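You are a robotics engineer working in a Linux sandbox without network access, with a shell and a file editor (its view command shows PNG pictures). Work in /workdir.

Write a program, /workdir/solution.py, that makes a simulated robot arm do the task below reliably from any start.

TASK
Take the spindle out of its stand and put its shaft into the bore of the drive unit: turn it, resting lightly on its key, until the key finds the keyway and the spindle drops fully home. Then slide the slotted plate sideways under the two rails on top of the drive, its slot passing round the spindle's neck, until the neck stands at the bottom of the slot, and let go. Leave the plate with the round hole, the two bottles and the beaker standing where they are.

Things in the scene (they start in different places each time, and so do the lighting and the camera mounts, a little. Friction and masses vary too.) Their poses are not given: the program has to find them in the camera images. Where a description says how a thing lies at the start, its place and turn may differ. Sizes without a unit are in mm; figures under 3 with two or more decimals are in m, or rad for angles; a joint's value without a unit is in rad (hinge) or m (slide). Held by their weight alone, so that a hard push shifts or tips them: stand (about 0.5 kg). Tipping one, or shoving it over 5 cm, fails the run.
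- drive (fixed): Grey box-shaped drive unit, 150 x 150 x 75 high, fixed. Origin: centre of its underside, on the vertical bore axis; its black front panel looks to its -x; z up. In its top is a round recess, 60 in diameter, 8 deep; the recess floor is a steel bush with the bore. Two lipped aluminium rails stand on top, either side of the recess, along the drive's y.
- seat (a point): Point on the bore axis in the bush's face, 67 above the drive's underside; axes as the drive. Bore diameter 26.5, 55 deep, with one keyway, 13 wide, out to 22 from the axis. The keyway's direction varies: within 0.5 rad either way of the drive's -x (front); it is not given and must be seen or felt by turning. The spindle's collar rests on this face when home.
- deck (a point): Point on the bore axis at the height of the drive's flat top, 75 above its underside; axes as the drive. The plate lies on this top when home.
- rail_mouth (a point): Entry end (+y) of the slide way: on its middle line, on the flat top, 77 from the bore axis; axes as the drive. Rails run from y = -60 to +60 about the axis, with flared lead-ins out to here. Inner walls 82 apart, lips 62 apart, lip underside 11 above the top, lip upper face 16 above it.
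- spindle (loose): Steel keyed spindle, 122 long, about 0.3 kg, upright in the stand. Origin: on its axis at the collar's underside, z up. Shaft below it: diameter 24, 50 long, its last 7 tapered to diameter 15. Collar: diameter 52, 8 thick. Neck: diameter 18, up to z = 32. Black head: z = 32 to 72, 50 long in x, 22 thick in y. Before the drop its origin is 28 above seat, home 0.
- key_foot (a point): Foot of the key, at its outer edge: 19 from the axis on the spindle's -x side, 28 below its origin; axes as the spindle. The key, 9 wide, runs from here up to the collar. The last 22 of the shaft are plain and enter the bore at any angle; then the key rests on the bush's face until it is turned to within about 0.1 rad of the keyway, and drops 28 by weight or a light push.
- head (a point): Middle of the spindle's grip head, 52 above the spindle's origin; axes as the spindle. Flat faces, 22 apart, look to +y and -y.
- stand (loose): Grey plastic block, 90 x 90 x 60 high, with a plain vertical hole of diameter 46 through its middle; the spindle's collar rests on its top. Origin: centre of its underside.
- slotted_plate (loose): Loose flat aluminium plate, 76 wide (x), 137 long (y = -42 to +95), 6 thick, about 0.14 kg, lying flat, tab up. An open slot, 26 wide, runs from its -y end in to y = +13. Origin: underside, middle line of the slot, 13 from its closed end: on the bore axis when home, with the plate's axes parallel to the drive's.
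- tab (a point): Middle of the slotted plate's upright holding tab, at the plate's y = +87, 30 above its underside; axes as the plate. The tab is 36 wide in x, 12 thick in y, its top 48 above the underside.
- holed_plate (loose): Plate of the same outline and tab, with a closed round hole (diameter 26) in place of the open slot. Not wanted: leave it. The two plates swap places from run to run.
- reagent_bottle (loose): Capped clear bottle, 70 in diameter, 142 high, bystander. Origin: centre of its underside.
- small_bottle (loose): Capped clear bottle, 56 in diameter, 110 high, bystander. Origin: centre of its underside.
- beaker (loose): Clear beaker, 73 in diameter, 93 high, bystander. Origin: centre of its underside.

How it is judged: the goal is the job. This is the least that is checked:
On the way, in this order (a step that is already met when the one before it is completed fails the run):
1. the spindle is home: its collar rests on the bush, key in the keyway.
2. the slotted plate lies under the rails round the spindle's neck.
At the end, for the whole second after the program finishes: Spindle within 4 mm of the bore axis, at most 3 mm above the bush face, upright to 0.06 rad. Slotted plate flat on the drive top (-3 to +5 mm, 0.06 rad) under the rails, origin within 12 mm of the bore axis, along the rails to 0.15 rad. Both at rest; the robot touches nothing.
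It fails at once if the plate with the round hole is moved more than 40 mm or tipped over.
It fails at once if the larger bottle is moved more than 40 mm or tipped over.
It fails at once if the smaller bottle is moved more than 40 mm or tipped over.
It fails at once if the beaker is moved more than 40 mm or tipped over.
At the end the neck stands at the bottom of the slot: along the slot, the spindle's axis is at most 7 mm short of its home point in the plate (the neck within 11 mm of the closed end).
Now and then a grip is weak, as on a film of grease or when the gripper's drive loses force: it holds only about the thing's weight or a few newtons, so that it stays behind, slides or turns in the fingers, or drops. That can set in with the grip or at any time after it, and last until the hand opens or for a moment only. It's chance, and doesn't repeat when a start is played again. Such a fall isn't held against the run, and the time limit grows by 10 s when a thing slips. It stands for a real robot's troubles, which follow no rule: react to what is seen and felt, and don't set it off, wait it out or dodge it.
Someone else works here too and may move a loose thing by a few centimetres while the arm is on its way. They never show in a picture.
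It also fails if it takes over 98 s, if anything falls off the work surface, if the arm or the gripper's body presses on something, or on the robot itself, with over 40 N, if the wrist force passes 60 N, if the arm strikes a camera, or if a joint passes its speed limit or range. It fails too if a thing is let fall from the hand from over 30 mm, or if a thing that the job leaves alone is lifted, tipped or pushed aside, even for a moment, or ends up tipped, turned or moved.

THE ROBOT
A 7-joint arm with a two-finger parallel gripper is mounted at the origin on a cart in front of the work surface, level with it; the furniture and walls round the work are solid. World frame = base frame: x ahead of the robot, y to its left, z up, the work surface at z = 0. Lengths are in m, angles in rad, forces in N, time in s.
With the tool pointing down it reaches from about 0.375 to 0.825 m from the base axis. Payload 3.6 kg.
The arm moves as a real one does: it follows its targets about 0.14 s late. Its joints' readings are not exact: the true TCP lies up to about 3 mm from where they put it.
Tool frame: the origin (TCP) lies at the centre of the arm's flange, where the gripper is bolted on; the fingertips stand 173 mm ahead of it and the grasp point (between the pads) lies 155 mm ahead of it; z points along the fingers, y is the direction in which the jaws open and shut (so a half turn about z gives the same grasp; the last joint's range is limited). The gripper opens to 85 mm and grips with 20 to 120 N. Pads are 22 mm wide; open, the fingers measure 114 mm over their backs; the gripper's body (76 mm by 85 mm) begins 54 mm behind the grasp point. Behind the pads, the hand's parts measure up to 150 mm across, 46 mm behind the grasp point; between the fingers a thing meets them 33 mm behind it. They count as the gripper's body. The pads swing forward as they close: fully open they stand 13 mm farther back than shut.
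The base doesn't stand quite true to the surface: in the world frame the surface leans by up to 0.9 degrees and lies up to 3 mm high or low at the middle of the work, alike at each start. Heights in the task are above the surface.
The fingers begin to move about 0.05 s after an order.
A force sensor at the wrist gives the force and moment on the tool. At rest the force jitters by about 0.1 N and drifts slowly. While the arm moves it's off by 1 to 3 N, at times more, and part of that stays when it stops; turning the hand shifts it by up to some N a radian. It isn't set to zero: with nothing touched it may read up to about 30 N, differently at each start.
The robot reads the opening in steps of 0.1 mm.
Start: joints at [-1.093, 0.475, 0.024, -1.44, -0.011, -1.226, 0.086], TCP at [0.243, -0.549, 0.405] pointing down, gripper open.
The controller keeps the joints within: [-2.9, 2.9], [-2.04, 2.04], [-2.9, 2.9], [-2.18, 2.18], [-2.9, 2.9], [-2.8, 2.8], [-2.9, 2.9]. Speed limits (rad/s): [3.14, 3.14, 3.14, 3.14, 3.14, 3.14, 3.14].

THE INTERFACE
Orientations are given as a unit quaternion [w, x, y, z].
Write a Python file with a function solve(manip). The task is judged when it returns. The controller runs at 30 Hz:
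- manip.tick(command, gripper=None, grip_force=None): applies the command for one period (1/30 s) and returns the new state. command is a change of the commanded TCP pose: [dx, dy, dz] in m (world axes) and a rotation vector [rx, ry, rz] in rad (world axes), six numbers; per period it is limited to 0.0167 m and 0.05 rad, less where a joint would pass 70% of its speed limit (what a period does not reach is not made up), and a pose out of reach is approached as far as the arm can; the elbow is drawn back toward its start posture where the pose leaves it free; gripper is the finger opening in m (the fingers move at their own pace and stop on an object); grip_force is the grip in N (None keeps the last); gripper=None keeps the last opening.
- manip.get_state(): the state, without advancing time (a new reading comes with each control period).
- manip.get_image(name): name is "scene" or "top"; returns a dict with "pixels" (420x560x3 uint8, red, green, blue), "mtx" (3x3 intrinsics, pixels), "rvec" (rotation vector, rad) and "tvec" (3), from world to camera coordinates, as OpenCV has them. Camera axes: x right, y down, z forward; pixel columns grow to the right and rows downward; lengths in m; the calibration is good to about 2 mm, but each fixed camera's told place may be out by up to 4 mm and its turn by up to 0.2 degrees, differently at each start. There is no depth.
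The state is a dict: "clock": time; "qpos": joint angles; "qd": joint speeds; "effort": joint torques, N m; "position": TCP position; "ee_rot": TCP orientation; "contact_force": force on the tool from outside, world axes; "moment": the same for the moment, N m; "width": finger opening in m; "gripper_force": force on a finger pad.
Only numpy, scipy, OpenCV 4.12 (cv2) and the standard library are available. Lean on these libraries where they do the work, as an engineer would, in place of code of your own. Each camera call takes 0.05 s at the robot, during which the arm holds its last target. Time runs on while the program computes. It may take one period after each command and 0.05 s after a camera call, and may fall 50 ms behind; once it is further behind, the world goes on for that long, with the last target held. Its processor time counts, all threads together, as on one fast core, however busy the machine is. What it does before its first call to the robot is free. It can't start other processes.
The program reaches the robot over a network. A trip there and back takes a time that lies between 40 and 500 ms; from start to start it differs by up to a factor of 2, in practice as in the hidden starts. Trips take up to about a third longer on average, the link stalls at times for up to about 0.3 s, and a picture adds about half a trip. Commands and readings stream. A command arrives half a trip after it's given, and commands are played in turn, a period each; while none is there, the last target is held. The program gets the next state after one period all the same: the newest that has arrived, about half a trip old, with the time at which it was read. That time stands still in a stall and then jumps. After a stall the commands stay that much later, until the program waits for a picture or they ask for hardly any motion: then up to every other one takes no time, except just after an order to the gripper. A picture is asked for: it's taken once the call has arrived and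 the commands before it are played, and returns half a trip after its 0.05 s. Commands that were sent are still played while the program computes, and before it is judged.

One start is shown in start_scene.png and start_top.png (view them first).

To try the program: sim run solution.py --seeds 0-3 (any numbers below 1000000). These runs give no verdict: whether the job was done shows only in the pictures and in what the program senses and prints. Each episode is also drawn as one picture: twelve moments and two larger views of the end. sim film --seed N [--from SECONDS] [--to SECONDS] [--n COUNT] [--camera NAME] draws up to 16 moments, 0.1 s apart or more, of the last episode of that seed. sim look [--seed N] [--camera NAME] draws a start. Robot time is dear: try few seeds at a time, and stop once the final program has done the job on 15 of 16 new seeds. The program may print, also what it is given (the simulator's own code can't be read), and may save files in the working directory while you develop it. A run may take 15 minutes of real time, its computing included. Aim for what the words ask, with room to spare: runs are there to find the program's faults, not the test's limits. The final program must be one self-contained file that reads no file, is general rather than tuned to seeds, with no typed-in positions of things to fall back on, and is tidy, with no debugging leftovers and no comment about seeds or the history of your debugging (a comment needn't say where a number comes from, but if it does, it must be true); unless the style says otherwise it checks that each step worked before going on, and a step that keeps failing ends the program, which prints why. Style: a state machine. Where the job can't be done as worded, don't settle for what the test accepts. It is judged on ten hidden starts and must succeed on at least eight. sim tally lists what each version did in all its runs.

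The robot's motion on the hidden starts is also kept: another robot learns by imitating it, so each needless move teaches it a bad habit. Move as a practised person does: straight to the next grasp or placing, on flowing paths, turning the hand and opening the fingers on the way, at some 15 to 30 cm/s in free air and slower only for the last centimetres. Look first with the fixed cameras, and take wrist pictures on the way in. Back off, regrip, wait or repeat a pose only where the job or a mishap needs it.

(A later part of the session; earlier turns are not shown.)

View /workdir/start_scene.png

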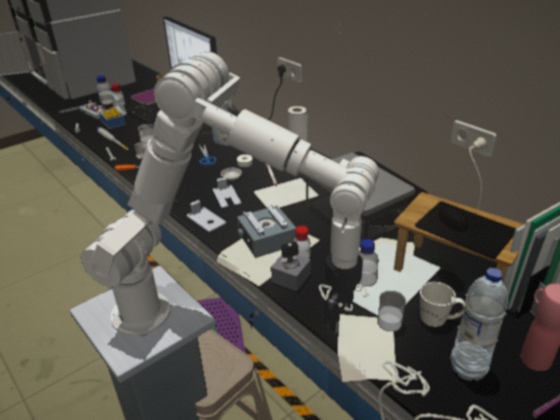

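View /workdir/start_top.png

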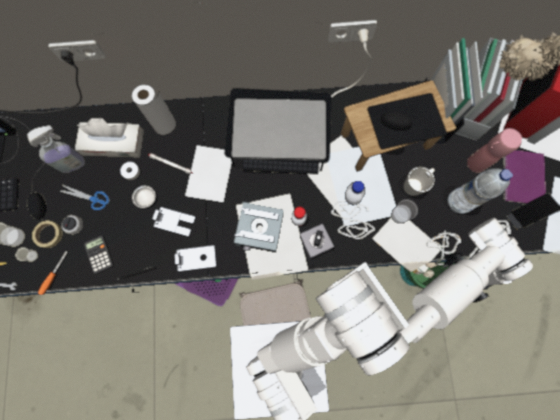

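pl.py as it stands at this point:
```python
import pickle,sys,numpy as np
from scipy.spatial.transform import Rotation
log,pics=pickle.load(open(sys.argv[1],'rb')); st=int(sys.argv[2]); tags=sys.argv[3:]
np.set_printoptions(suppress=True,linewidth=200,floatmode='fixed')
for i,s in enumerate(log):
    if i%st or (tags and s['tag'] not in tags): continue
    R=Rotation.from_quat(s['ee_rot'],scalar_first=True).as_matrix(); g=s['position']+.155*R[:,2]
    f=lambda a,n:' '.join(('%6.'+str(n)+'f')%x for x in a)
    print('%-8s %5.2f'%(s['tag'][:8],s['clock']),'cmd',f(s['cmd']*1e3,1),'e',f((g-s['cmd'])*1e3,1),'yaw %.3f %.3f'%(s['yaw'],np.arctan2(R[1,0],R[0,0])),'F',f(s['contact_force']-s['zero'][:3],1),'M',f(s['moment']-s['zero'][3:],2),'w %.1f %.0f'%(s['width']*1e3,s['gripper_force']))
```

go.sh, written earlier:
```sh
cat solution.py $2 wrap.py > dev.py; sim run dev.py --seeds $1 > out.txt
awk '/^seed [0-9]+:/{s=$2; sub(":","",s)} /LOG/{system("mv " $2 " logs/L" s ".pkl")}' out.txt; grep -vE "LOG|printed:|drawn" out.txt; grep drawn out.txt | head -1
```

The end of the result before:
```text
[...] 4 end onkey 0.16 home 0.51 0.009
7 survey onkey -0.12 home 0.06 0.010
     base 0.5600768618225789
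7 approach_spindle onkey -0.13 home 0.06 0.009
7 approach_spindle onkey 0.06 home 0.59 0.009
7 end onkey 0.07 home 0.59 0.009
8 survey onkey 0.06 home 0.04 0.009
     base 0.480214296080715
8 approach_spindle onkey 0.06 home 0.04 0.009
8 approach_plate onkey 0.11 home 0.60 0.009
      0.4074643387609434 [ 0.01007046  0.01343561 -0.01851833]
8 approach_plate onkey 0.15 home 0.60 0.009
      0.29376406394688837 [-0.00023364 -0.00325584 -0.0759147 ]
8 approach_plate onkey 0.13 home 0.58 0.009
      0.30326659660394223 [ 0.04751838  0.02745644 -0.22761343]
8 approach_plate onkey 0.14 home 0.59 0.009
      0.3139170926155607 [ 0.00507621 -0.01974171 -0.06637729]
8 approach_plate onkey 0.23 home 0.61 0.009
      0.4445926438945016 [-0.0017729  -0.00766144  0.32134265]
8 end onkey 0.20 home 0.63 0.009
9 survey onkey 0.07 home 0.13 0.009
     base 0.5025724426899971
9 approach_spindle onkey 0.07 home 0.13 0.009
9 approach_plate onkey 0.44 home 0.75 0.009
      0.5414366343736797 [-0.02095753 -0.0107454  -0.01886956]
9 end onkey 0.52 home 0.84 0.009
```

```bash
cd /workdir && cat > x1.py <<'EOF'

_sp=Job.spot_plate
def sp(self):
    b=self.plate.copy(); r=_sp(self)
    s,p=self.look("top").locate(SLOTTED,b,0.06,swing=0.2,count=3); print("probe top",s,(p-b).round(4))
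    return r
Job.spot_plate=sp
EOF
bash go.sh 7,8,10,11 x1.py
```

```text
seed 7: ran (35.38 s, 0.33 s of it while the program computed)
  peaks (forces smoothed over 0.04 s; joint_speed as a share of its limit): {'wrist_N': 11.81, 'joint_speed': 0.26}
    plate scene 0.5159235929743069 [-0.0007  0.0003  0.0096]
    probe top 0.570970356253429 [-0.0007 -0.0003  0.026 ]
    mouth 0.6350632306678798 0.0003041647377862702 0.008126706738055989 0.0013525099069954928 -0.0015052975140738042
    land 0.0018929031549057077 -0.0068253885198202345 -1.0636381065434197 1.6388774970405187
    slide -0.007333193017794934
    Done: the spindle is home and the plate is locked round its neck.
    approach_spindle@1.0(4N) grasp_spindle@3.7(10N) carry_spindle@5.3(5N) enter_bore@8.2(10N) find_keyway@10.9(14N) seat_spindle@16.4(10N) approach_plate@18.4(12N) grasp_plate@21.6(17N) carry_plate@23.1(4N) land_plate@25.5(3N) slide_plate@28.1(8N) let_go@32.4(7N)
seed 8: ran (36.58 s, 0.5 s of it while the program computed)
  peaks (forces smoothed over 0.04 s; joint_speed as a share of its limit): {'wrist_N': 11.32, 'joint_speed': 0.27}; upsets: ['slotted_plate was moved 16 mm at 15.9 s']
    plate scene 0.35457885752389073 [-0.032  -0.0108 -0.3349]
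    plate top 0.34108068625185295 [0.0085 0.0145 0.0235]
    probe top 0.3899433364168831 [ 0.0083  0.0126 -0.0147]
    17.2 s: the plate is not seen where it was; going to search_for_plate
    plate scene 0.37629233228538633 [ 0.0002 -0.002   0.0488]
    plate top 0.4195176136408381 [-0.0001 -0.0004 -0.0039]
    probe top 0.4169123647464594 [ 0.0001 -0.0005 -0.0021]
    mouth 0.7200591194221193 0.0025989414543525244 -0.007649783924977421 0.001612119328030437 -0.0026448492094966122
    land 0.0018585657454597906 -0.02236327641698946 -1.16869168760847 2.2040816502378044
    slide -0.0055615134440718805
    Done: the spindle is home and the plate is locked round its neck.
    approach_spindle@1.0(7N) grasp_spindle@3.5(6N) carry_spindle@5.2(6N) enter_bore@7.8(4N) find_keyway@10.4(14N) seat_spindle@12.2(12N) approach_plate@14.2(15N) search_for_plate@17.3(5N) approach_plate@20.2(4N) grasp_plate@23.4(3N) carry_plate@24.9(7N) land_plate@26.7(3N) slide_plate@29.6(9N) let_go@33.6(11N)
seed 10: ran (32.99 s, 0.31 s of it while the program computed)
  peaks (forces smoothed over 0.04 s; joint_speed as a share of its limit): {'wrist_N': 8.34, 'joint_speed': 0.25}
    plate scene 0.5443653809502228 [0.0006 0.0002 0.0063]
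    probe top 0.46923778160255025 [ 0.0003 -0.0011  0.0095]
    17.1 s: the grip has gone weak; going to put_back
    plate scene 0.5359240382643967 [ 0.0018  0.     -0.0097]
    probe top 0.4602651548955721 [ 0.0012 -0.0011 -0.0035]
    mouth 0.46070789681992236 -0.0015453080386234703 0.0027620956168452337 -0.0011889977040504352 -0.0008318439237647602
    land 0.002103656774190478 0.2020167232819313 -0.9490880393863006 1.9101755888235683
    slide -0.00700396016700304
    Done: the spindle is home and the plate is locked round its neck.
    approach_spindle@0.7(4N) grasp_spindle@3.1(18N) carry_spindle@4.7(5N) enter_bore@6.7(4N) seat_spindle@10.1(9N) approach_plate@12.0(10N) grasp_plate@15.4(3N) carry_plate@16.9(1N) put_back@17.2(3N) approach_plate@17.8(1N) grasp_plate@19.0(20N) carry_plate@20.5(7N) land_plate@23.6(3N) slide_plate@25.9(6N) let_go@30.2(9N)
seed 11: ran (37.04 s, 0.3 s of it while the program computed)
  peaks (forces smoothed over 0.04 s; joint_speed as a share of its limit): {'wrist_N': 14.39, 'joint_speed': 0.32}
    plate scene 0.4304211218172447 [-0.0036 -0.0003  0.0213]
    probe top 0.6020969281744317 [-0.0004 -0.0002 -0.0028]
    mouth 0.732891139139536 -3.731516112913291e-05 0.0015384233830103011 0.00016114145527919594 -0.0011876642857776652
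    land 0.0016113126614290332 -0.019255785750156438 -0.9394623577794526 1.8768775129693158
    slide -0.005641457337393754
    Done: the spindle is home and the plate is locked round its neck.
    approach_spindle@0.8(4N) grasp_spindle@3.6(10N) carry_spindle@5.4(7N) enter_bore@7.7(5N) find_keyway@10.5(17N) seat_spindle@19.4(12N) approach_plate@21.4(14N) grasp_plate@24.1(2N) carry_plate@25.6(15N) land_plate@27.6(3N) slide_plate@30.2(10N) let_go@34.2(9N)
4 run
seed 7 drawn, picture: /workdir/pics/film_49_7.png
```

```bash
cd /workdir && python pl.py logs/L11.pkl 4 find_keyway | cut -c1-150; echo; python pl.py logs/L7.pkl 4 find_keyway | cut -c1-150
```

```bash
cd /workdir && python pl.py logs/L10.pkl 2 grasp_spindle | cut -c1-150 | tail -12; echo;python pl.py logs/L10.pkl 2 carry_plate put_back approach_plate grasp_plate | cut -c1-150 | sed -n '62,140p'
```

```text
find_key 10.53 cmd  519.6   44.8  147.8 e    0.0    0.3   -1.5 yaw 0.154 0.164 F    0.5    0.5    6.9 M   0.07   0.05  -0.00 w 22.5 65
find_key 10.66 cmd  519.6   44.8  147.9 e    0.1    0.3   -1.7 yaw 0.098 0.164 F    0.7    0.6   11.3 M   0.11   0.09  -0.01 w 22.5 66
find_key 10.81 cmd  519.6   44.8  148.0 e    0.1    0.3   -1.9 yaw 0.042 0.165 F    0.5    0.3   15.2 M   0.08   0.15  -0.01 w 22.5 66
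find_key 10.94 cmd  519.6   44.8  148.3 e    0.1    0.3   -2.2 yaw -0.014 0.162 F    1.1    0.2   14.2 M   0.03   0.05  -0.00 w 22.5 66
find_key 11.07 cmd  519.6   44.8  148.6 e   -0.2   -0.1   -2.3 yaw -0.070 0.132 F    0.4   -0.6    5.6 M  -0.16  -0.04   0.00 w 22.5 66
find_key 11.22 cmd  519.6   44.8  148.6 e   -0.5   -0.2   -2.2 yaw -0.126 0.073 F    0.6   -1.0    4.1 M  -0.14  -0.03  -0.01 w 22.5 65
find_key 11.33 cmd  519.6   44.8  148.5 e   -0.8   -0.1   -2.1 yaw -0.182 0.025 F    0.5   -0.3    2.6 M  -0.10  -0.01  -0.01 w 22.5 65
find_key 11.47 cmd  519.6   44.8  148.4 e   -1.0    0.0   -2.0 yaw -0.238 -0.031 F    0.3   -0.2    0.6 M  -0.03   0.00  -0.02 w 22.5 65
find_key 11.61 cmd  519.6   44.8  148.4 e   -1.2    0.1   -2.0 yaw -0.137 -0.091 F    0.3   -0.5    0.4 M  -0.02   0.01  -0.02 w 22.5 65
find_key 11.72 cmd  519.6   44.8  148.0 e   -1.1    0.1   -1.6 yaw -0.137 -0.136 F    0.5   -1.0    1.3 M  -0.03   0.01  -0.02 w 22.5 65
find_key 11.87 cmd  519.6   44.8  147.6 e   -1.2   -0.0   -1.2 yaw -0.137 -0.199 F   -0.3   -0.8    2.0 M  -0.05   0.01  -0.02 w 22.5 65
find_key 12.01 cmd  519.6   44.8  147.2 e   -1.3    0.4   -0.9 yaw -0.137 -0.186 F    0.3    0.0    5.4 M   0.05   0.05  -0.03 w 22.5 65
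find_key 12.14 cmd  519.6   44.8  147.8 e   -1.0    0.8   -1.7 yaw -0.165 -0.153 F    0.6    0.4   12.7 M   0.20   0.10  -0.04 w 22.5 66
find_key 12.28 cmd  519.6   44.8  148.0 e   -0.9    0.9   -1.9 yaw -0.221 -0.145 F    0.2    0.1   14.3 M   0.17   0.12  -0.04 w 22.5 66
find_key 12.41 cmd  519.6   44.8  148.3 e   -0.8    0.9   -2.3 yaw -0.277 -0.143 F    0.3    0.2   15.6 M   0.15   0.19  -0.04 w 22.5 66
find_key 12.54 cmd  519.6   44.8  148.6 e   -0.8    0.8   -2.6 yaw -0.333 -0.151 F   -0.2   -0.4   16.1 M   0.02   0.29  -0.02 w 22.5 66
find_key 12.68 cmd  519.6   44.8  148.9 e   -1.2    0.2   -2.7 yaw -0.389 -0.192 F    0.1   -0.5    5.5 M   0.03   0.01  -0.02 w 22.5 65
find_key 12.81 cmd  519.6   44.8  148.9 e   -1.7    0.1   -2.3 yaw -0.445 -0.245 F    0.1   -0.6    0.2 M   0.03  -0.01  -0.02 w 22.5 65
find_key 12.95 cmd  519.6   44.8  148.9 e   -1.7    0.1   -1.8 yaw -0.351 -0.306 F   -0.2   -0.7   -0.1 M   0.03  -0.00  -0.04 w 22.5 65
find_key 13.07 cmd  519.6   44.8  148.5 e   -1.7    0.1   -1.1 yaw -0.351 -0.358 F   -0.4   -0.7   -0.0 M   0.03  -0.01  -0.04 w 22.5 65
find_key 13.11 cmd  519.6   44.8  148.1 e   -1.7    0.1   -0.6 yaw -0.351 -0.372 F   -0.4   -0.8    0.5 M   0.04  -0.01  -0.04 w 22.5 65
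find_key 13.34 cmd  519.6   44.8  147.9 e   -1.5    0.5   -0.6 yaw -0.351 -0.398 F   -0.3   -0.4   -0.6 M   0.04   0.01  -0.04 w 22.5 65
find_key 13.47 cmd  519.6   44.8  147.5 e   -0.5    0.9   -0.6 yaw -0.351 -0.364 F   -0.1   -0.6   -0.2 M   0.04  -0.01  -0.04 w 22.5 65
find_key 13.59 cmd  519.6   44.8  147.1 e    0.3    0.9   -0.2 yaw -0.351 -0.356 F   -0.3   -0.7    0.0 M   0.01   0.06  -0.05 w 22.5 65
find_key 13.74 cmd  519.6   44.8  146.7 e    0.2    0.7    0.5 yaw -0.351 -0.355 F   -0.4   -1.2   -0.1 M   0.04   0.07  -0.05 w 22.5 65
find_key 13.87 cmd  519.6   44.8  146.3 e    0.1    0.5    0.9 yaw -0.351 -0.354 F   -0.6   -0.6   -0.1 M   0.05   0.05  -0.04 w 22.5 65
find_key 14.01 cmd  519.6   44.8  145.9 e    0.0    0.4    1.1 yaw -0.351 -0.355 F   -0.2   -0.6   -0.1 M   0.05   0.04  -0.04 w 22.5 65
find_key 14.14 cmd  519.6   44.8  145.5 e   -0.0    0.4    1.1 yaw -0.351 -0.355 F   -0.3   -0.6   -0.1 M   0.04   0.02  -0.04 w 22.5 65
find_key 14.27 cmd  519.6   44.8  145.1 e   -0.0    0.3    1.3 yaw -0.351 -0.355 F   -0.4   -0.4    1.5 M   0.05   0.07  -0.04 w 22.5 65
find_key 14.41 cmd  519.6   44.8  147.8 e    0.1    0.3   -1.5 yaw -0.351 -0.355 F   -1.2   -0.6    4.8 M   0.04   0.24  -0.05 w 22.5 65
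find_key 14.54 cmd  519.6   44.8  147.8 e    0.2    0.2   -1.6 yaw -0.407 -0.355 F   -1.3   -0.8    8.4 M   0.03   0.41  -0.04 w 22.5 66
find_key 14.66 cmd  519.6   44.8  147.8 e    0.3    0.2   -1.7 yaw -0.463 -0.355 F   -1.6   -0.8   10.9 M   0.03   0.55  -0.04 w 22.5 66
find_key 14.81 cmd  519.5   44.8  148.0 e    0.4    0.2   -1.9 yaw -0.519 -0.355 F   -2.2   -0.6    7.2 M   0.02   0.62  -0.04 w 22.5 66
find_key 14.94 cmd  519.5   44.8  148.1 e   -0.2    0.1   -1.6 yaw -0.575 -0.381 F    0.2   -0.4    1.0 M   0.05  -0.02  -0.05 w 22.5 65
find_key 15.07 cmd  519.5   44.8  148.0 e   -1.3   -0.4   -1.2 yaw -0.501 -0.432 F   -0.3   -0.4    0.2 M   0.13  -0.02  -0.05 w 22.5 65
find_key 15.11 cmd  519.5   44.8  147.7 e   -1.4   -0.4   -0.7 yaw -0.501 -0.446 F    0.0   -0.5   -0.1 M   0.10  -0.02  -0.05 w 22.5 65
find_key 15.34 cmd  519.5   44.8  147.7 e   -1.2   -0.5    1.0 yaw -0.501 -0.545 F   -0.1   -0.2   -0.3 M   0.08  -0.01  -0.06 w 22.5 65
find_key 15.47 cmd  519.5   44.8  147.3 e   -1.3   -0.0    1.4 yaw -0.501 -0.549 F   -0.8   -0.8    0.2 M   0.08   0.01  -0.06 w 22.5 65
find_key 15.61 cmd  519.5   44.8  146.9 e   -0.7    0.4    1.2 yaw -0.501 -0.515 F   -0.1   -0.4    0.2 M   0.06   0.01  -0.06 w 22.5 65
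find_key 15.71 cmd  519.5   44.8  146.5 e   -0.4    0.6    1.5 yaw -0.501 -0.508 F   -0.1   -0.7    0.1 M   0.05  -0.01  -0.06 w 22.5 65
find_key 15.88 cmd  519.5   44.8  146.1 e   -0.1    0.6    1.8 yaw -0.501 -0.505 F   -0.1   -1.2    0.0 M   0.04  -0.01  -0.06 w 22.5 65
find_key 15.99 cmd  519.5   44.8  145.7 e    0.3    0.6    1.8 yaw -0.501 -0.504 F   -0.2   -0.8   -0.1 M   0.07   0.03  -0.06 w 22.5 65
find_key 16.14 cmd  519.5   44.8  145.3 e    0.5    0.6    1.8 yaw -0.501 -0.504 F   -1.6   -0.8    0.3 M   0.09   0.40  -0.06 w 22.5 65
find_key 16.27 cmd  519.5   44.8  145.0 e    0.4    0.6    1.4 yaw -0.501 -0.505 F   -1.1   -0.7   -0.1 M   0.12   0.25  -0.07 w 22.5 65
find_key 16.40 cmd  519.5   44.8  144.6 e    0.5    0.5    1.5 yaw -0.501 -0.505 F   -1.2   -0.3    4.3 M   0.19   0.32  -0.07 w 22.5 65
find_key 16.52 cmd  519.5   44.8  147.6 e    0.6    0.4   -1.7 yaw -0.529 -0.505 F   -1.1   -0.2    8.4 M   0.21   0.39  -0.06 w 22.5 66
find_key 16.68 cmd  519.4   44.8  147.7 e    0.7    0.4   -2.0 yaw -0.585 -0.505 F   -1.4   -0.2   11.4 M   0.19   0.54  -0.06 w 22.5 66
find_key 16.81 cmd  519.4   44.8  147.9 e    0.8    0.3   -2.3 yaw -0.641 -0.505 F   -2.2   -0.1   13.8 M   0.20   0.66  -0.07 w 22.5 66
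find_key 16.94 cmd  519.3   44.8  148.1 e    0.7    0.3   -2.6 yaw -0.697 -0.513 F   -0.5   -0.3   12.8 M   0.18   0.33  -0.06 w 22.5 66
find_key 17.07 cmd  519.3   44.8  148.4 e    0.3   -0.1   -2.5 yaw -0.753 -0.552 F   -0.2   -0.7    8.7 M   0.18   0.05  -0.04 w 22.5 66
find_key 17.21 cmd  519.3   44.8  148.4 e   -0.4   -0.3   -2.2 yaw -0.809 -0.606 F   -0.3   -0.6    3.6 M   0.21   0.01  -0.06 w 22.5 66
find_key 17.32 cmd  519.3   44.8  148.4 e   -0.6   -0.2   -2.2 yaw -0.865 -0.654 F   -0.7   -0.4    2.3 M   0.24   0.00  -0.06 w 22.5 65
find_key 17.48 cmd  519.3   44.8  148.3 e   -0.7   -0.0   -2.2 yaw -0.881 -0.721 F   -0.4   -0.3   -0.1 M   0.22  -0.02  -0.08 w 22.5 65
find_key 17.59 cmd  519.3   44.8  148.2 e   -0.6   -0.0   -2.0 yaw -0.806 -0.766 F   -0.2    0.0    0.1 M   0.24  -0.02  -0.09 w 22.5 65
find_key 17.73 cmd  519.3   44.8  147.8 e   -0.6    0.1   -1.6 yaw -0.806 -0.826 F   -0.6   -0.8    0.0 M   0.23  -0.02  -0.09 w 22.5 65
find_key 17.88 cmd  519.3   44.8  147.4 e   -0.7    0.2   -1.2 yaw -0.806 -0.876 F   -0.6   -0.5    0.4 M   0.12  -0.01  -0.11 w 22.5 65
find_key 18.01 cmd  519.3   44.8  147.0 e   -0.8    0.8   -1.4 yaw -0.806 -0.841 F   -0.8   -1.5   -0.1 M   0.09   0.00  -0.10 w 22.5 65
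find_key 18.12 cmd  519.3   44.8  146.6 e   -0.0    0.3   -1.3 yaw -0.806 -0.817 F   -1.0   -0.7   -0.6 M   0.09  -0.01  -0.10 w 22.5 65
find_key 18.26 cmd  519.3   44.8  146.2 e    0.4    0.3    0.0 yaw -0.806 -0.811 F   -0.5   -0.8   -0.5 M   0.15   0.02  -0.09 w 22.5 65
find_key 18.40 cmd  519.3   44.8  145.8 e    0.0    0.2    0.8 yaw -0.806 -0.810 F   -0.5   -0.9   -0.3 M   0.09  -0.00  -0.10 w 22.5 65
find_key 18.53 cmd  519.3   44.8  145.4 e   -0.0    0.3    1.1 yaw -0.806 -0.810 F   -0.6   -1.0   -0.2 M   0.07  -0.02  -0.10 w 22.5 65
find_key 18.54 cmd  519.3   44.8  145.1 e   -0.0    0.3    1.3 yaw -0.806 -0.810 F   -0.6   -1.1    0.4 M   0.07  -0.01  -0.10 w 22.5 65
find_key 18.81 cmd  519.3   44.8  144.9 e   -0.1    0.3    0.8 yaw -0.806 -0.810 F   -0.8   -0.9   -0.1 M   0.07  -0.01  -0.09 w 22.5 65
find_key 18.94 cmd  519.3   44.8  144.5 e   -0.1    0.4    0.8 yaw -0.806 -0.810 F   -0.7   -0.8    0.2 M   0.08  -0.02  -0.09 w 22.5 65
find_key 19.07 cmd  519.3   44.8  144.1 e   -0.1    0.4    0.8 yaw -0.806 -0.810 F   -0.8   -0.7   -0.0 M   0.07  -0.02  -0.09 w 22.5 65
find_key 19.20 cmd  519.3   44.8  143.7 e   -0.1    0.4    1.1 yaw -0.806 -0.810 F   -0.8   -0.9    0.2 M   0.07  -0.01  -0.10 w 22.5 65
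find_key 19.34 cmd  519.3   44.8  143.3 e   -0.1    0.4    1.1 yaw -0.806 -0.810 F   -0.6   -0.9    0.0 M   0.07  -0.01  -0.10 w 22.5 65

find_key 11.04 cmd  580.6   49.4  148.3 e    0.4    0.1   -1.6 yaw -0.573 -0.619 F   -5.7   -2.5    9.7 M  -0.56   1.57   0.00 w 21.5 69
find_key 11.18 cmd  580.3   49.3  148.5 e    0.6    0.1   -1.7 yaw -0.517 -0.619 F   -5.1   -2.4   10.9 M  -0.50   1.52  -0.02 w 21.5 69
find_key 11.29 cmd  580.1   49.3  148.6 e    0.8    0.1   -1.9 yaw -0.461 -0.601 F   -4.5   -2.9   10.9 M  -0.54   1.31  -0.04 w 21.5 69
find_key 11.37 cmd  579.9   49.2  148.8 e    1.2    0.1   -2.2 yaw -0.405 -0.576 F   -4.8   -2.3   13.4 M  -0.46   1.44  -0.05 w 21.5 69
find_key 11.37 cmd  579.9   49.2  148.8 e    1.2    0.1   -2.2 yaw -0.405 -0.576 F   -4.8   -2.3   13.4 M  -0.46   1.44  -0.05 w 21.5 69
find_key 11.69 cmd  579.9   49.2  148.8 e    1.0    0.5   -2.2 yaw -0.391 -0.463 F   -2.1   -1.9   10.5 M  -0.39   0.64  -0.04 w 21.5 68
find_key 11.83 cmd  579.8   49.2  149.0 e    1.0    0.5   -2.3 yaw -0.335 -0.447 F   -1.6   -2.1    9.7 M  -0.39   0.60  -0.05 w 21.5 68
find_key 11.93 cmd  579.7   49.2  149.1 e    1.0    0.6   -2.4 yaw -0.279 -0.426 F   -1.0   -2.0    9.3 M  -0.40   0.48  -0.04 w 21.5 68
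find_key 12.07 cmd  579.7   49.2  149.2 e    0.9    0.6   -2.5 yaw -0.251 -0.413 F   -1.3   -1.9    9.0 M  -0.41   0.48  -0.04 w 21.5 68
find_key 12.21 cmd  579.7   49.2  149.3 e    1.0    0.6   -2.6 yaw -0.195 -0.393 F   -1.0   -1.7    9.2 M  -0.35   0.44  -0.04 w 21.5 68
find_key 12.35 cmd  579.7   49.1  149.4 e    0.8    0.7   -2.7 yaw -0.139 -0.343 F   -1.3   -2.2    7.9 M  -0.43   0.40  -0.02 w 21.5 68
find_key 12.50 cmd  579.6   49.1  149.4 e    0.8    0.8   -2.7 yaw -0.083 -0.289 F   -1.6   -1.9    7.2 M  -0.40   0.30  -0.02 w 21.5 68
find_key 12.64 cmd  579.6   49.1  149.4 e    0.3    1.1   -2.6 yaw -0.027 -0.244 F   -0.1   -1.7    2.0 M  -0.51   0.03   0.00 w 21.5 68
find_key 12.77 cmd  579.6   49.0  149.3 e    0.1    1.1   -2.5 yaw 0.029 -0.195 F   -0.3   -1.7    1.2 M  -0.48  -0.03   0.01 w 21.5 68
find_key 12.91 cmd  579.6   49.0  149.3 e    0.0    1.2   -2.5 yaw -0.085 -0.136 F   -0.6   -1.3    1.4 M  -0.47  -0.03   0.01 w 21.5 68
find_key 13.03 cmd  579.6   49.0  148.9 e    0.0    1.3   -2.1 yaw -0.085 -0.084 F   -0.4   -1.7    0.7 M  -0.44  -0.05   0.01 w 21.5 68
find_key 13.17 cmd  579.6   49.0  148.5 e   -0.0    1.3   -1.7 yaw -0.085 -0.028 F   -0.5   -1.8    1.1 M  -0.44  -0.06   0.02 w 21.5 68
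find_key 13.31 cmd  579.6   49.0  148.1 e   -0.2    1.3   -1.3 yaw -0.085 -0.019 F    0.0   -1.3   -0.4 M  -0.20  -0.04   0.02 w 21.5 68
find_key 13.43 cmd  579.6   49.0  147.7 e   -0.8    1.0   -0.6 yaw -0.085 -0.069 F   -0.3   -1.1   -0.3 M  -0.11  -0.04   0.02 w 21.5 68
find_key 13.57 cmd  579.6   49.0  147.3 e   -0.3    0.9    0.9 yaw -0.085 -0.085 F   -0.4   -0.4    0.1 M   0.01   0.01   0.02 w 21.5 68
find_key 13.68 cmd  579.6   49.0  146.9 e   -0.0    0.7    2.0 yaw -0.085 -0.088 F   -0.6   -0.3   -0.1 M   0.00   0.01   0.02 w 21.5 68
find_key 13.82 cmd  579.6   49.0  146.5 e    0.1    0.5    2.2 yaw -0.085 -0.090 F   -0.6   -0.2   -0.1 M   0.01   0.02   0.01 w 21.5 68
find_key 13.96 cmd  579.6   49.0  146.1 e   -0.1    0.4    1.7 yaw -0.085 -0.090 F   -0.7   -0.2    0.0 M   0.00   0.02   0.02 w 21.5 68
find_key 14.07 cmd  579.6   49.0  145.7 e   -0.2    0.4    1.5 yaw -0.085 -0.089 F   -0.6   -0.3    0.0 M   0.01   0.01   0.02 w 21.5 68
find_key 14.22 cmd  579.6   49.0  145.3 e   -0.3    0.3    1.5 yaw -0.085 -0.089 F   -0.9   -0.1    1.4 M   0.03   0.05   0.01 w 21.5 68
find_key 14.36 cmd  579.6   49.0  144.9 e   -0.3    0.3    1.8 yaw -0.085 -0.089 F   -0.7   -0.3    3.9 M   0.06   0.08   0.01 w 21.5 68
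find_key 14.51 cmd  579.6   49.0  148.2 e   -0.2    0.3   -1.6 yaw -0.043 -0.089 F   -0.4   -0.1    7.3 M   0.11   0.10   0.02 w 21.5 68
find_key 14.63 cmd  579.6   49.0  148.2 e   -0.1    0.2   -1.8 yaw 0.013 -0.089 F   -0.9   -0.1    9.9 M   0.12   0.22   0.01 w 21.5 69
find_key 14.78 cmd  579.6   49.0  148.3 e   -0.0    0.2   -2.0 yaw 0.069 -0.089 F   -1.5    0.0   12.3 M   0.14   0.38   0.01 w 21.5 69
find_key 14.91 cmd  579.6   49.0  148.5 e   -0.0    0.3   -2.0 yaw 0.125 -0.080 F   -0.8    0.7    7.9 M   0.28   0.22  -0.00 w 21.5 68
find_key 15.03 cmd  579.6   49.0  148.6 e    0.1    0.9   -2.2 yaw 0.181 -0.042 F   -0.8    0.3    9.4 M   0.17   0.11   0.01 w 21.5 68
find_key 15.18 cmd  579.6   49.0  148.7 e    0.7    1.0   -2.5 yaw 0.237 0.015 F   -1.2    0.0    8.9 M  -0.06   0.35   0.00 w 21.5 68
find_key 15.31 cmd  579.6   49.0  148.8 e    0.8    1.0   -3.1 yaw 0.293 0.071 F   -1.2   -1.3    0.4 M  -0.24   0.16   0.02 w 21.5 68
find_key 15.44 cmd  579.6   49.0  148.8 e    0.8    1.0   -3.4 yaw 0.256 0.126 F   -1.2   -0.7   -0.2 M  -0.23   0.14   0.03 w 21.5 68
find_key 15.57 cmd  579.6   49.0  145.2 e    0.8    1.0    0.3 yaw 0.204 0.182 F   -2.1   -1.4    0.1 M  -0.21   0.13   0.04 w 21.5 68
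find_key 15.70 cmd  579.6   49.0  144.2 e    0.8    1.1    1.3 yaw 0.204 0.235 F   -1.0   -1.3   -0.3 M  -0.19   0.13   0.04 w 21.5 68
find_key 15.83 cmd  579.6   49.0  143.5 e    0.8    1.1    2.1 yaw 0.204 0.277 F   -1.1   -0.7   -0.4 M  -0.05   0.06   0.06 w 21.5 68
find_key 15.96 cmd  579.6   49.0  143.5 e    0.6    0.7    2.5 yaw 0.204 0.243 F   -1.3   -0.7    0.2 M   0.02   0.02   0.05 w 21.5 68
find_key 16.11 cmd  579.6   49.0  143.5 e    0.7    0.4    2.8 yaw 0.204 0.207 F   -1.2    0.1    0.2 M   0.01   0.03   0.05 w 21.5 68
find_key 16.21 cmd  579.6   49.0  143.5 e    0.8    0.3    2.3 yaw 0.204 0.202 F   -1.1   -0.3   -0.0 M   0.01   0.04   0.05 w 21.5 68
```

```text
grasp_sp  3.96 cmd  407.9 -266.9  117.7 e    1.3    0.3   26.1 yaw 0.269 0.264 F    0.1    0.2    0.0 M  -0.07  -0.06   0.16 w 52.0 0
grasp_sp  4.03 cmd  407.9 -266.9  114.4 e    1.2    0.4   20.2 yaw 0.269 0.264 F   -0.6   -0.2   -0.3 M  -0.06  -0.06   0.15 w 52.0 0
grasp_sp  4.08 cmd  407.9 -266.9  113.0 e    1.2    0.4   15.5 yaw 0.269 0.264 F   -0.2    0.3   -0.7 M  -0.07  -0.07   0.15 w 52.0 0
grasp_sp  4.15 cmd  407.9 -266.9  112.7 e    0.8    0.3    8.5 yaw 0.269 0.263 F   -0.1    0.3   -0.2 M  -0.07  -0.06   0.16 w 52.0 0
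grasp_sp  4.22 cmd  407.9 -266.9  112.6 e    0.3    0.1    4.2 yaw 0.269 0.263 F   -0.2    0.5   -0.1 M  -0.08  -0.06   0.16 w 52.0 0
grasp_sp  4.28 cmd  407.9 -266.9  112.6 e    0.0   -0.4    2.0 yaw 0.269 0.264 F   -0.1    0.4    0.0 M  -0.07  -0.06   0.16 w 52.0 0
grasp_sp  4.35 cmd  407.9 -266.9  112.6 e   -0.3   -0.8    0.7 yaw 0.269 0.264 F   -0.1    0.1   -0.3 M  -0.08  -0.06   0.15 w 52.0 0
grasp_sp  4.42 cmd  407.9 -266.9  112.6 e   -0.7   -0.9    0.1 yaw 0.269 0.263 F   -0.1   -0.3    0.1 M  -0.07  -0.07   0.16 w 52.0 0
grasp_sp  4.48 cmd  407.9 -266.9  112.6 e   -1.1   -0.8   -0.3 yaw 0.269 0.263 F   -0.2   -0.3    0.1 M  -0.08  -0.06   0.16 w 46.2 0
grasp_sp  4.56 cmd  407.9 -266.9  112.6 e   -1.6   -0.5   -0.6 yaw 0.269 0.262 F   -0.2   -0.4    0.1 M  -0.08  -0.06   0.16 w 35.0 0
grasp_sp  4.62 cmd  407.9 -266.9  112.6 e   -2.0   -0.2   -0.8 yaw 0.269 0.263 F   -0.3    0.1    0.3 M  -0.26  -0.09   0.17 w 26.2 1
grasp_sp  4.68 cmd  407.9 -266.9  112.6 e   -1.7   -0.5   -0.7 yaw 0.269 0.262 F   -0.7   -0.4    5.7 M  -0.05  -0.09   0.15 w 21.3 69

grasp_pl 16.77 cmd  370.4  321.1   33.8 e   -1.6   -1.3   -0.9 yaw 2.012 2.008 F   -0.7   -0.1    0.3 M   0.11  -0.07   0.05 w 24.7 0
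grasp_pl 16.85 cmd  370.4  321.1   33.8 e   -1.0   -0.6   -0.7 yaw 2.012 2.009 F    0.0    2.1    2.3 M   0.08   0.47   0.09 w 12.3 3
carry_pl 16.91 cmd  370.4  321.1   33.8 e   -0.8   -0.3   -0.5 yaw 2.012 2.008 F   -0.4   -0.2    0.2 M   0.13  -0.13   0.05 w 10.9 71
carry_pl 16.98 cmd  370.4  321.1   34.0 e   -0.8   -0.3   -0.7 yaw 2.012 2.008 F   -0.4   -0.2    0.1 M   0.11  -0.11   0.04 w 10.9 71
carry_pl 17.04 cmd  370.4  321.1   35.1 e   -0.6   -0.2   -1.8 yaw 2.012 2.008 F   -0.5   -0.2   -0.4 M   0.09  -0.07   0.04 w 10.9 71
carry_pl 17.12 cmd  370.4  321.1   38.3 e   -0.5   -0.0   -5.0 yaw 2.012 2.008 F   -0.4   -0.1   -0.7 M   0.10  -0.06   0.04 w 10.9 71
put_back 17.18 cmd  370.4  321.1   44.5 e   -0.4    0.1  -11.0 yaw 2.012 2.008 F   -1.2   -0.6   -0.2 M   0.06   0.01   0.04 w 11.9 9
put_back 17.25 cmd  370.4  321.1   43.1 e   -0.2    0.4   -9.2 yaw 2.012 2.007 F   -0.3    0.0   -0.3 M   0.12  -0.09   0.05 w 11.9 4
put_back 17.31 cmd  370.4  321.1   40.7 e   -0.2    0.5   -5.8 yaw 2.012 2.007 F   -0.4    0.3   -2.7 M   0.12   0.00   0.05 w 11.6 28
put_back 17.37 cmd  370.4  321.1   38.4 e   -0.6    0.1   -0.8 yaw 2.012 2.007 F   -0.5    0.2   -0.4 M   0.11  -0.02   0.05 w 11.6 28
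put_back 17.45 cmd  370.4  321.1   36.4 e   -0.6   -0.1    3.5 yaw 2.012 2.007 F    0.3   -0.2   -0.9 M   0.12  -0.02   0.04 w 11.6 28
put_back 17.52 cmd  370.4  321.1   34.5 e   -0.7   -0.3    5.5 yaw 2.012 2.007 F   -0.4   -0.4   -1.3 M   0.06   0.03   0.05 w 11.6 28
put_back 17.58 cmd  370.4  321.1   33.7 e   -0.2    0.2    6.2 yaw 2.012 2.008 F    0.1   -0.1   -1.2 M   0.10  -0.02   0.05 w 11.6 28
put_back 17.64 cmd  370.4  321.1   33.7 e    0.1    0.5    5.0 yaw 2.012 2.008 F   -0.4    0.1   -1.2 M   0.10  -0.02   0.05 w 11.6 28
put_back 17.71 cmd  370.4  321.1   33.7 e    0.1    0.5    3.1 yaw 2.012 2.008 F   -0.7   -0.5   -0.1 M   0.11  -0.04   0.05 w 12.3 0
put_back 17.77 cmd  370.4  321.1   33.7 e    0.1    0.5    1.8 yaw 2.012 2.008 F   -0.2    0.0   -0.1 M   0.12  -0.06   0.05 w 21.3 0
approach 17.84 cmd  370.4  321.1   33.7 e    0.1    0.5    0.9 yaw 2.012 2.008 F    0.1   -0.1    0.1 M   0.11  -0.06   0.06 w 31.3 0
approach 17.91 cmd  370.4  321.1   34.3 e    0.1    0.5   -0.1 yaw 2.012 2.008 F   -0.0   -0.4   -0.1 M   0.12  -0.06   0.05 w 37.8 0
approach 17.98 cmd  370.4  321.1   36.7 e    0.0    0.5   -2.8 yaw 2.012 2.008 F   -0.1   -0.2    0.2 M   0.12  -0.06   0.04 w 37.9 0
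approach 18.04 cmd  370.4  321.1   42.2 e    0.0    0.5   -8.4 yaw 2.012 2.008 F   -0.3   -0.3    0.0 M   0.12  -0.06   0.05 w 37.9 0
approach 18.10 cmd  370.4  321.1   51.2 e    0.1    0.6  -17.2 yaw 2.012 2.008 F   -0.5   -0.3    0.1 M   0.11  -0.05   0.04 w 37.9 0
approach 18.18 cmd  370.4  321.1   63.0 e    0.0    0.6  -28.4 yaw 2.012 2.008 F   -0.3   -0.0   -0.8 M   0.12  -0.07   0.04 w 37.9 0
approach 18.24 cmd  370.4  321.1   75.6 e   -0.5    0.1  -38.1 yaw 2.012 2.008 F   -0.4   -0.7   -0.9 M   0.11  -0.05   0.05 w 37.9 0
approach 18.29 cmd  370.4  321.1   86.2 e   -0.6   -0.1  -43.7 yaw 2.012 2.008 F   -0.7   -0.1   -0.6 M   0.11  -0.06   0.06 w 37.9 0
approach 18.38 cmd  370.4  321.1   93.4 e   -0.3    0.1  -38.6 yaw 2.012 2.008 F   -0.8   -0.3   -0.1 M   0.12  -0.07   0.05 w 37.9 0
approach 18.43 cmd  370.4  321.1   97.2 e   -0.0    0.4  -32.4 yaw 2.012 2.008 F   -0.6    0.5    1.1 M   0.11  -0.07   0.06 w 37.9 0
approach 18.51 cmd  370.4  321.1   98.6 e    0.3    0.7  -21.3 yaw 2.012 2.008 F    0.2   -0.9    0.2 M   0.12  -0.06   0.04 w 37.9 0
grasp_pl 19.03 cmd  370.4  321.1   98.8 e   -0.2    0.3   -0.7 yaw 2.012 2.008 F   -0.1    0.0   -0.4 M  -0.01  -0.01  -0.01 w 37.9 0
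grasp_pl 19.12 cmd  370.4  321.1   98.7 e   -0.1    0.3   -0.5 yaw 2.012 2.008 F    0.1   -0.2   -0.2 M   0.00   0.00  -0.00 w 37.9 0
grasp_pl 19.17 cmd  370.4  321.1   97.9 e   -0.1    0.3    0.4 yaw 2.012 2.008 F   -0.2   -0.1   -0.4 M   0.00  -0.00  -0.01 w 37.9 0
grasp_pl 19.25 cmd  370.4  321.1   95.6 e   -0.1    0.3    2.7 yaw 2.012 2.008 F   -0.1   -0.1   -0.2 M   0.00  -0.01   0.00 w 37.9 0
grasp_pl 19.32 cmd  370.4  321.1   91.2 e   -0.1    0.3    7.3 yaw 2.012 2.008 F    0.1   -0.0   -0.2 M  -0.00  -0.01   0.01 w 37.9 0
grasp_pl 19.38 cmd  370.4  321.1   84.5 e   -0.2    0.1   14.0 yaw 2.012 2.008 F    0.1   -0.2   -0.2 M  -0.01   0.00   0.00 w 37.9 0
grasp_pl 19.45 cmd  370.4  321.1   75.9 e    0.1    0.5   22.0 yaw 2.012 2.008 F    0.1   -0.4    0.8 M  -0.03   0.02  -0.00 w 37.9 0
grasp_pl 19.52 cmd  370.4  321.1   66.3 e    1.3    1.8   28.7 yaw 2.012 2.008 F   -0.1    0.1    0.8 M  -0.00   0.01  -0.00 w 37.9 0
grasp_pl 19.59 cmd  370.4  321.1   56.7 e    2.4    3.0   31.6 yaw 2.012 2.008 F   -0.1    1.0    0.5 M  -0.01  -0.00   0.00 w 37.9 0
grasp_pl 19.66 cmd  370.4  321.1   48.1 e    1.8    2.5   31.7 yaw 2.012 2.008 F    0.2   -0.0    0.1 M  -0.01   0.00  -0.00 w 37.9 0
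grasp_pl 19.73 cmd  370.4  321.1   41.4 e    1.2    1.8   28.9 yaw 2.012 2.008 F    1.0    1.0   -0.9 M  -0.01   0.01   0.00 w 37.9 0
grasp_pl 19.78 cmd  370.4  321.1   37.0 e    1.0    1.5   25.1 yaw 2.012 2.008 F   -0.3    0.2   -0.3 M  -0.02  -0.00   0.00 w 37.9 0
grasp_pl 19.85 cmd  370.4  321.1   34.7 e    0.8    1.4   18.6 yaw 2.012 2.008 F    0.8    0.2    0.8 M   0.00  -0.01  -0.01 w 37.9 0
grasp_pl 19.93 cmd  370.4  321.1   33.9 e    0.6    1.1   11.1 yaw 2.012 2.008 F    0.0   -0.6   -0.7 M  -0.00  -0.01   0.00 w 37.9 0
grasp_pl 19.98 cmd  370.4  321.1   33.8 e    0.3    0.9    6.5 yaw 2.012 2.008 F    0.0   -1.2   -0.6 M  -0.01   0.00   0.00 w 37.9 0
grasp_pl 20.03 cmd  370.4  321.1   33.8 e    0.2    0.7    3.7 yaw 2.012 2.008 F   -0.0   -0.5   -0.6 M  -0.01  -0.00   0.00 w 37.9 0
grasp_pl 20.12 cmd  370.4  321.1   33.8 e    0.1    0.6    1.2 yaw 2.012 2.008 F    0.1    0.3   -0.8 M  -0.01  -0.00   0.00 w 37.9 0
grasp_pl 20.18 cmd  370.4  321.1   33.8 e    0.1    0.6    0.4 yaw 2.012 2.008 F    0.2    0.1   -0.3 M  -0.01  -0.01   0.00 w 37.9 0
grasp_pl 20.24 cmd  370.4  321.1   33.8 e   -0.0    0.5    0.1 yaw 2.012 2.008 F    0.1   -0.1    0.3 M   0.00  -0.01   0.00 w 37.4 0
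grasp_pl 20.32 cmd  370.4  321.1   33.8 e   -0.2    0.2   -0.2 yaw 2.012 2.008 F    0.3    0.2   -0.3 M  -0.01  -0.00   0.01 w 25.9 0
grasp_pl 20.38 cmd  370.4  321.1   33.8 e   -0.4    0.0   -0.3 yaw 2.012 2.008 F    0.3    0.1   -0.5 M  -0.01  -0.00   0.00 w 17.1 0
carry_pl 20.46 cmd  370.4  321.1   33.8 e   -0.2    0.2   -0.3 yaw 2.012 2.007 F    0.1    0.0    6.8 M   0.01   0.07   0.01 w 10.9 72
carry_pl 20.52 cmd  370.4  321.1   34.0 e   -0.3    0.2   -0.4 yaw 2.012 2.007 F    0.8    0.8    6.1 M   0.10  -0.05   0.01 w 10.9 72
carry_pl 20.57 cmd  370.4  321.1   35.1 e   -0.3    0.1   -1.5 yaw 2.012 2.008 F    1.3    1.5    5.9 M   0.21  -0.20   0.01 w 10.9 72
carry_pl 20.65 cmd  370.4  321.1   38.3 e   -0.4    0.1   -4.7 yaw 2.012 2.008 F    1.2    1.3    5.3 M   0.19  -0.18   0.01 w 10.9 72
carry_pl 20.71 cmd  370.4  321.1   44.5 e   -0.4   -0.0  -10.9 yaw 2.012 2.008 F    1.0    0.8    2.9 M   0.10  -0.11   0.01 w 10.9 72
carry_pl 20.78 cmd  370.4  321.1   53.9 e   -1.0   -0.5  -20.2 yaw 2.012 2.008 F    0.5   -0.1   -1.1 M   0.07  -0.11   0.00 w 10.9 71
carry_pl 20.85 cmd  370.4  321.1   65.9 e   -1.7   -1.2  -31.3 yaw 2.012 2.008 F    0.4   -0.4   -2.9 M  -0.01   0.05   0.00 w 10.9 71
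carry_pl 20.91 cmd  370.5  321.0   79.5 e   -2.6   -2.0  -41.0 yaw 2.011 2.008 F   -0.1   -0.1   -3.0 M  -0.01   0.05   0.00 w 10.9 71
carry_pl 20.99 cmd  371.1  320.3   93.4 e   -2.6   -0.9  -44.7 yaw 2.005 2.008 F    0.5   -0.2   -1.2 M  -0.01   0.02   0.00 w 10.9 71
carry_pl 21.05 cmd  372.8  318.4  107.0 e   -3.9    1.6  -49.1 yaw 1.988 2.008 F    0.7    1.0   -2.0 M  -0.00   0.03   0.00 w 10.9 71
carry_pl 21.12 cmd  376.1  314.6  119.0 e   -7.0    5.3  -47.5 yaw 1.954 2.007 F   -0.5    0.7   -1.6 M  -0.01   0.06   0.01 w 10.9 71
carry_pl 21.18 cmd  381.1  308.9  128.4 e  -11.5   10.7  -45.4 yaw 1.903 2.003 F   -0.2    0.1   -1.6 M   0.00   0.05   0.00 w 10.9 71
carry_pl 21.25 cmd  387.6  301.6  134.6 e  -16.9   17.1  -38.2 yaw 1.837 1.991 F   -0.6   -0.1   -1.5 M  -0.01   0.07   0.00 w 10.9 71
carry_pl 21.32 cmd  394.8  293.4  137.8 e  -22.5   23.8  -28.8 yaw 1.763 1.968 F    0.2   -0.2    0.2 M  -0.02   0.06   0.00 w 10.9 71
carry_pl 21.38 cmd  402.3  284.9  138.9 e  -27.8   30.2  -19.3 yaw 1.687 1.932 F   -2.2    1.0   -0.5 M   0.11   0.22   0.01 w 10.9 71
carry_pl 21.45 cmd  409.8  276.4  139.1 e  -29.8   32.9  -11.5 yaw 1.610 1.877 F    0.7    1.5   -1.2 M  -0.04   0.07  -0.01 w 10.9 71
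carry_pl 21.52 cmd  417.3  267.9  139.1 e  -29.9   32.9   -6.0 yaw 1.533 1.803 F    1.3    0.3   -1.5 M  -0.08   0.09  -0.01 w 10.9 71
carry_pl 21.57 cmd  424.8  259.4  139.1 e  -32.1   35.4   -3.6 yaw 1.457 1.749 F    0.9    0.3   -2.2 M  -0.10   0.10  -0.03 w 10.9 71
carry_pl 21.65 cmd  432.4  250.9  139.1 e  -31.0   34.9   -0.4 yaw 1.380 1.664 F   -0.9    0.0   -1.7 M  -0.12   0.10  -0.05 w 10.9 71
carry_pl 21.71 cmd  439.9  242.4  139.1 e  -31.9   36.2    0.5 yaw 1.303 1.597 F    0.3   -0.0   -2.9 M  -0.14   0.13  -0.08 w 10.9 71
carry_pl 21.78 cmd  447.4  233.9  139.1 e  -31.0   35.2    0.9 yaw 1.227 1.510 F    0.2   -0.5   -3.2 M  -0.16   0.16  -0.11 w 10.9 71
carry_pl 21.85 cmd  454.9  225.4  139.1 e  -30.9   35.3    1.0 yaw 1.150 1.432 F    0.1   -0.5   -1.8 M  -0.18   0.18  -0.13 w 10.9 71
carry_pl 21.93 cmd  462.4  216.9  139.1 e  -29.8   34.2    1.0 yaw 1.074 1.346 F   -0.8   -1.4   -2.6 M  -0.20   0.20  -0.18 w 10.9 71
carry_pl 21.99 cmd  469.9  208.4  139.1 e  -29.6   34.0    1.1 yaw 0.997 1.268 F   -1.0   -1.6   -1.5 M  -0.21   0.22  -0.21 w 10.9 71
carry_pl 22.05 cmd  477.4  199.9  139.1 e  -30.3   34.9    1.1 yaw 0.920 1.201 F   -1.0   -1.4   -1.9 M  -0.22   0.25  -0.25 w 10.9 71
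carry_pl 22.12 cmd  484.9  191.4  139.1 e  -29.1   33.4    1.1 yaw 0.844 1.113 F   -0.3   -1.3   -1.8 M  -0.23   0.27  -0.29 w 10.9 71
carry_pl 22.18 cmd  492.4  182.9  139.1 e  -29.7   34.1    1.1 yaw 0.767 1.045 F    0.6   -1.1   -1.8 M  -0.23   0.31  -0.34 w 10.9 71
carry_pl 22.26 cmd  500.0  174.4  139.1 e  -28.4   32.4    1.1 yaw 0.691 0.958 F   -0.3   -1.5   -1.2 M  -0.24   0.34  -0.40 w 10.9 71
carry_pl 22.32 cmd  507.5  165.9  139.1 e  -29.1   32.8    1.1 yaw 0.614 0.889 F   -0.2   -0.8   -0.3 M  -0.25   0.36  -0.44 w 10.9 71
carry_pl 22.38 cmd  515.0  157.4  139.1 e  -28.9   32.5    1.1 yaw 0.537 0.812 F   -1.4   -0.6   -0.8 M  -0.27   0.38  -0.49 w 10.9 71
carry_pl 22.45 cmd  522.5  148.9  139.1 e  -29.0   32.8    1.1 yaw 0.461 0.735 F   -1.0   -1.6   -1.9 M  -0.24   0.41  -0.55 w 10.9 71
```

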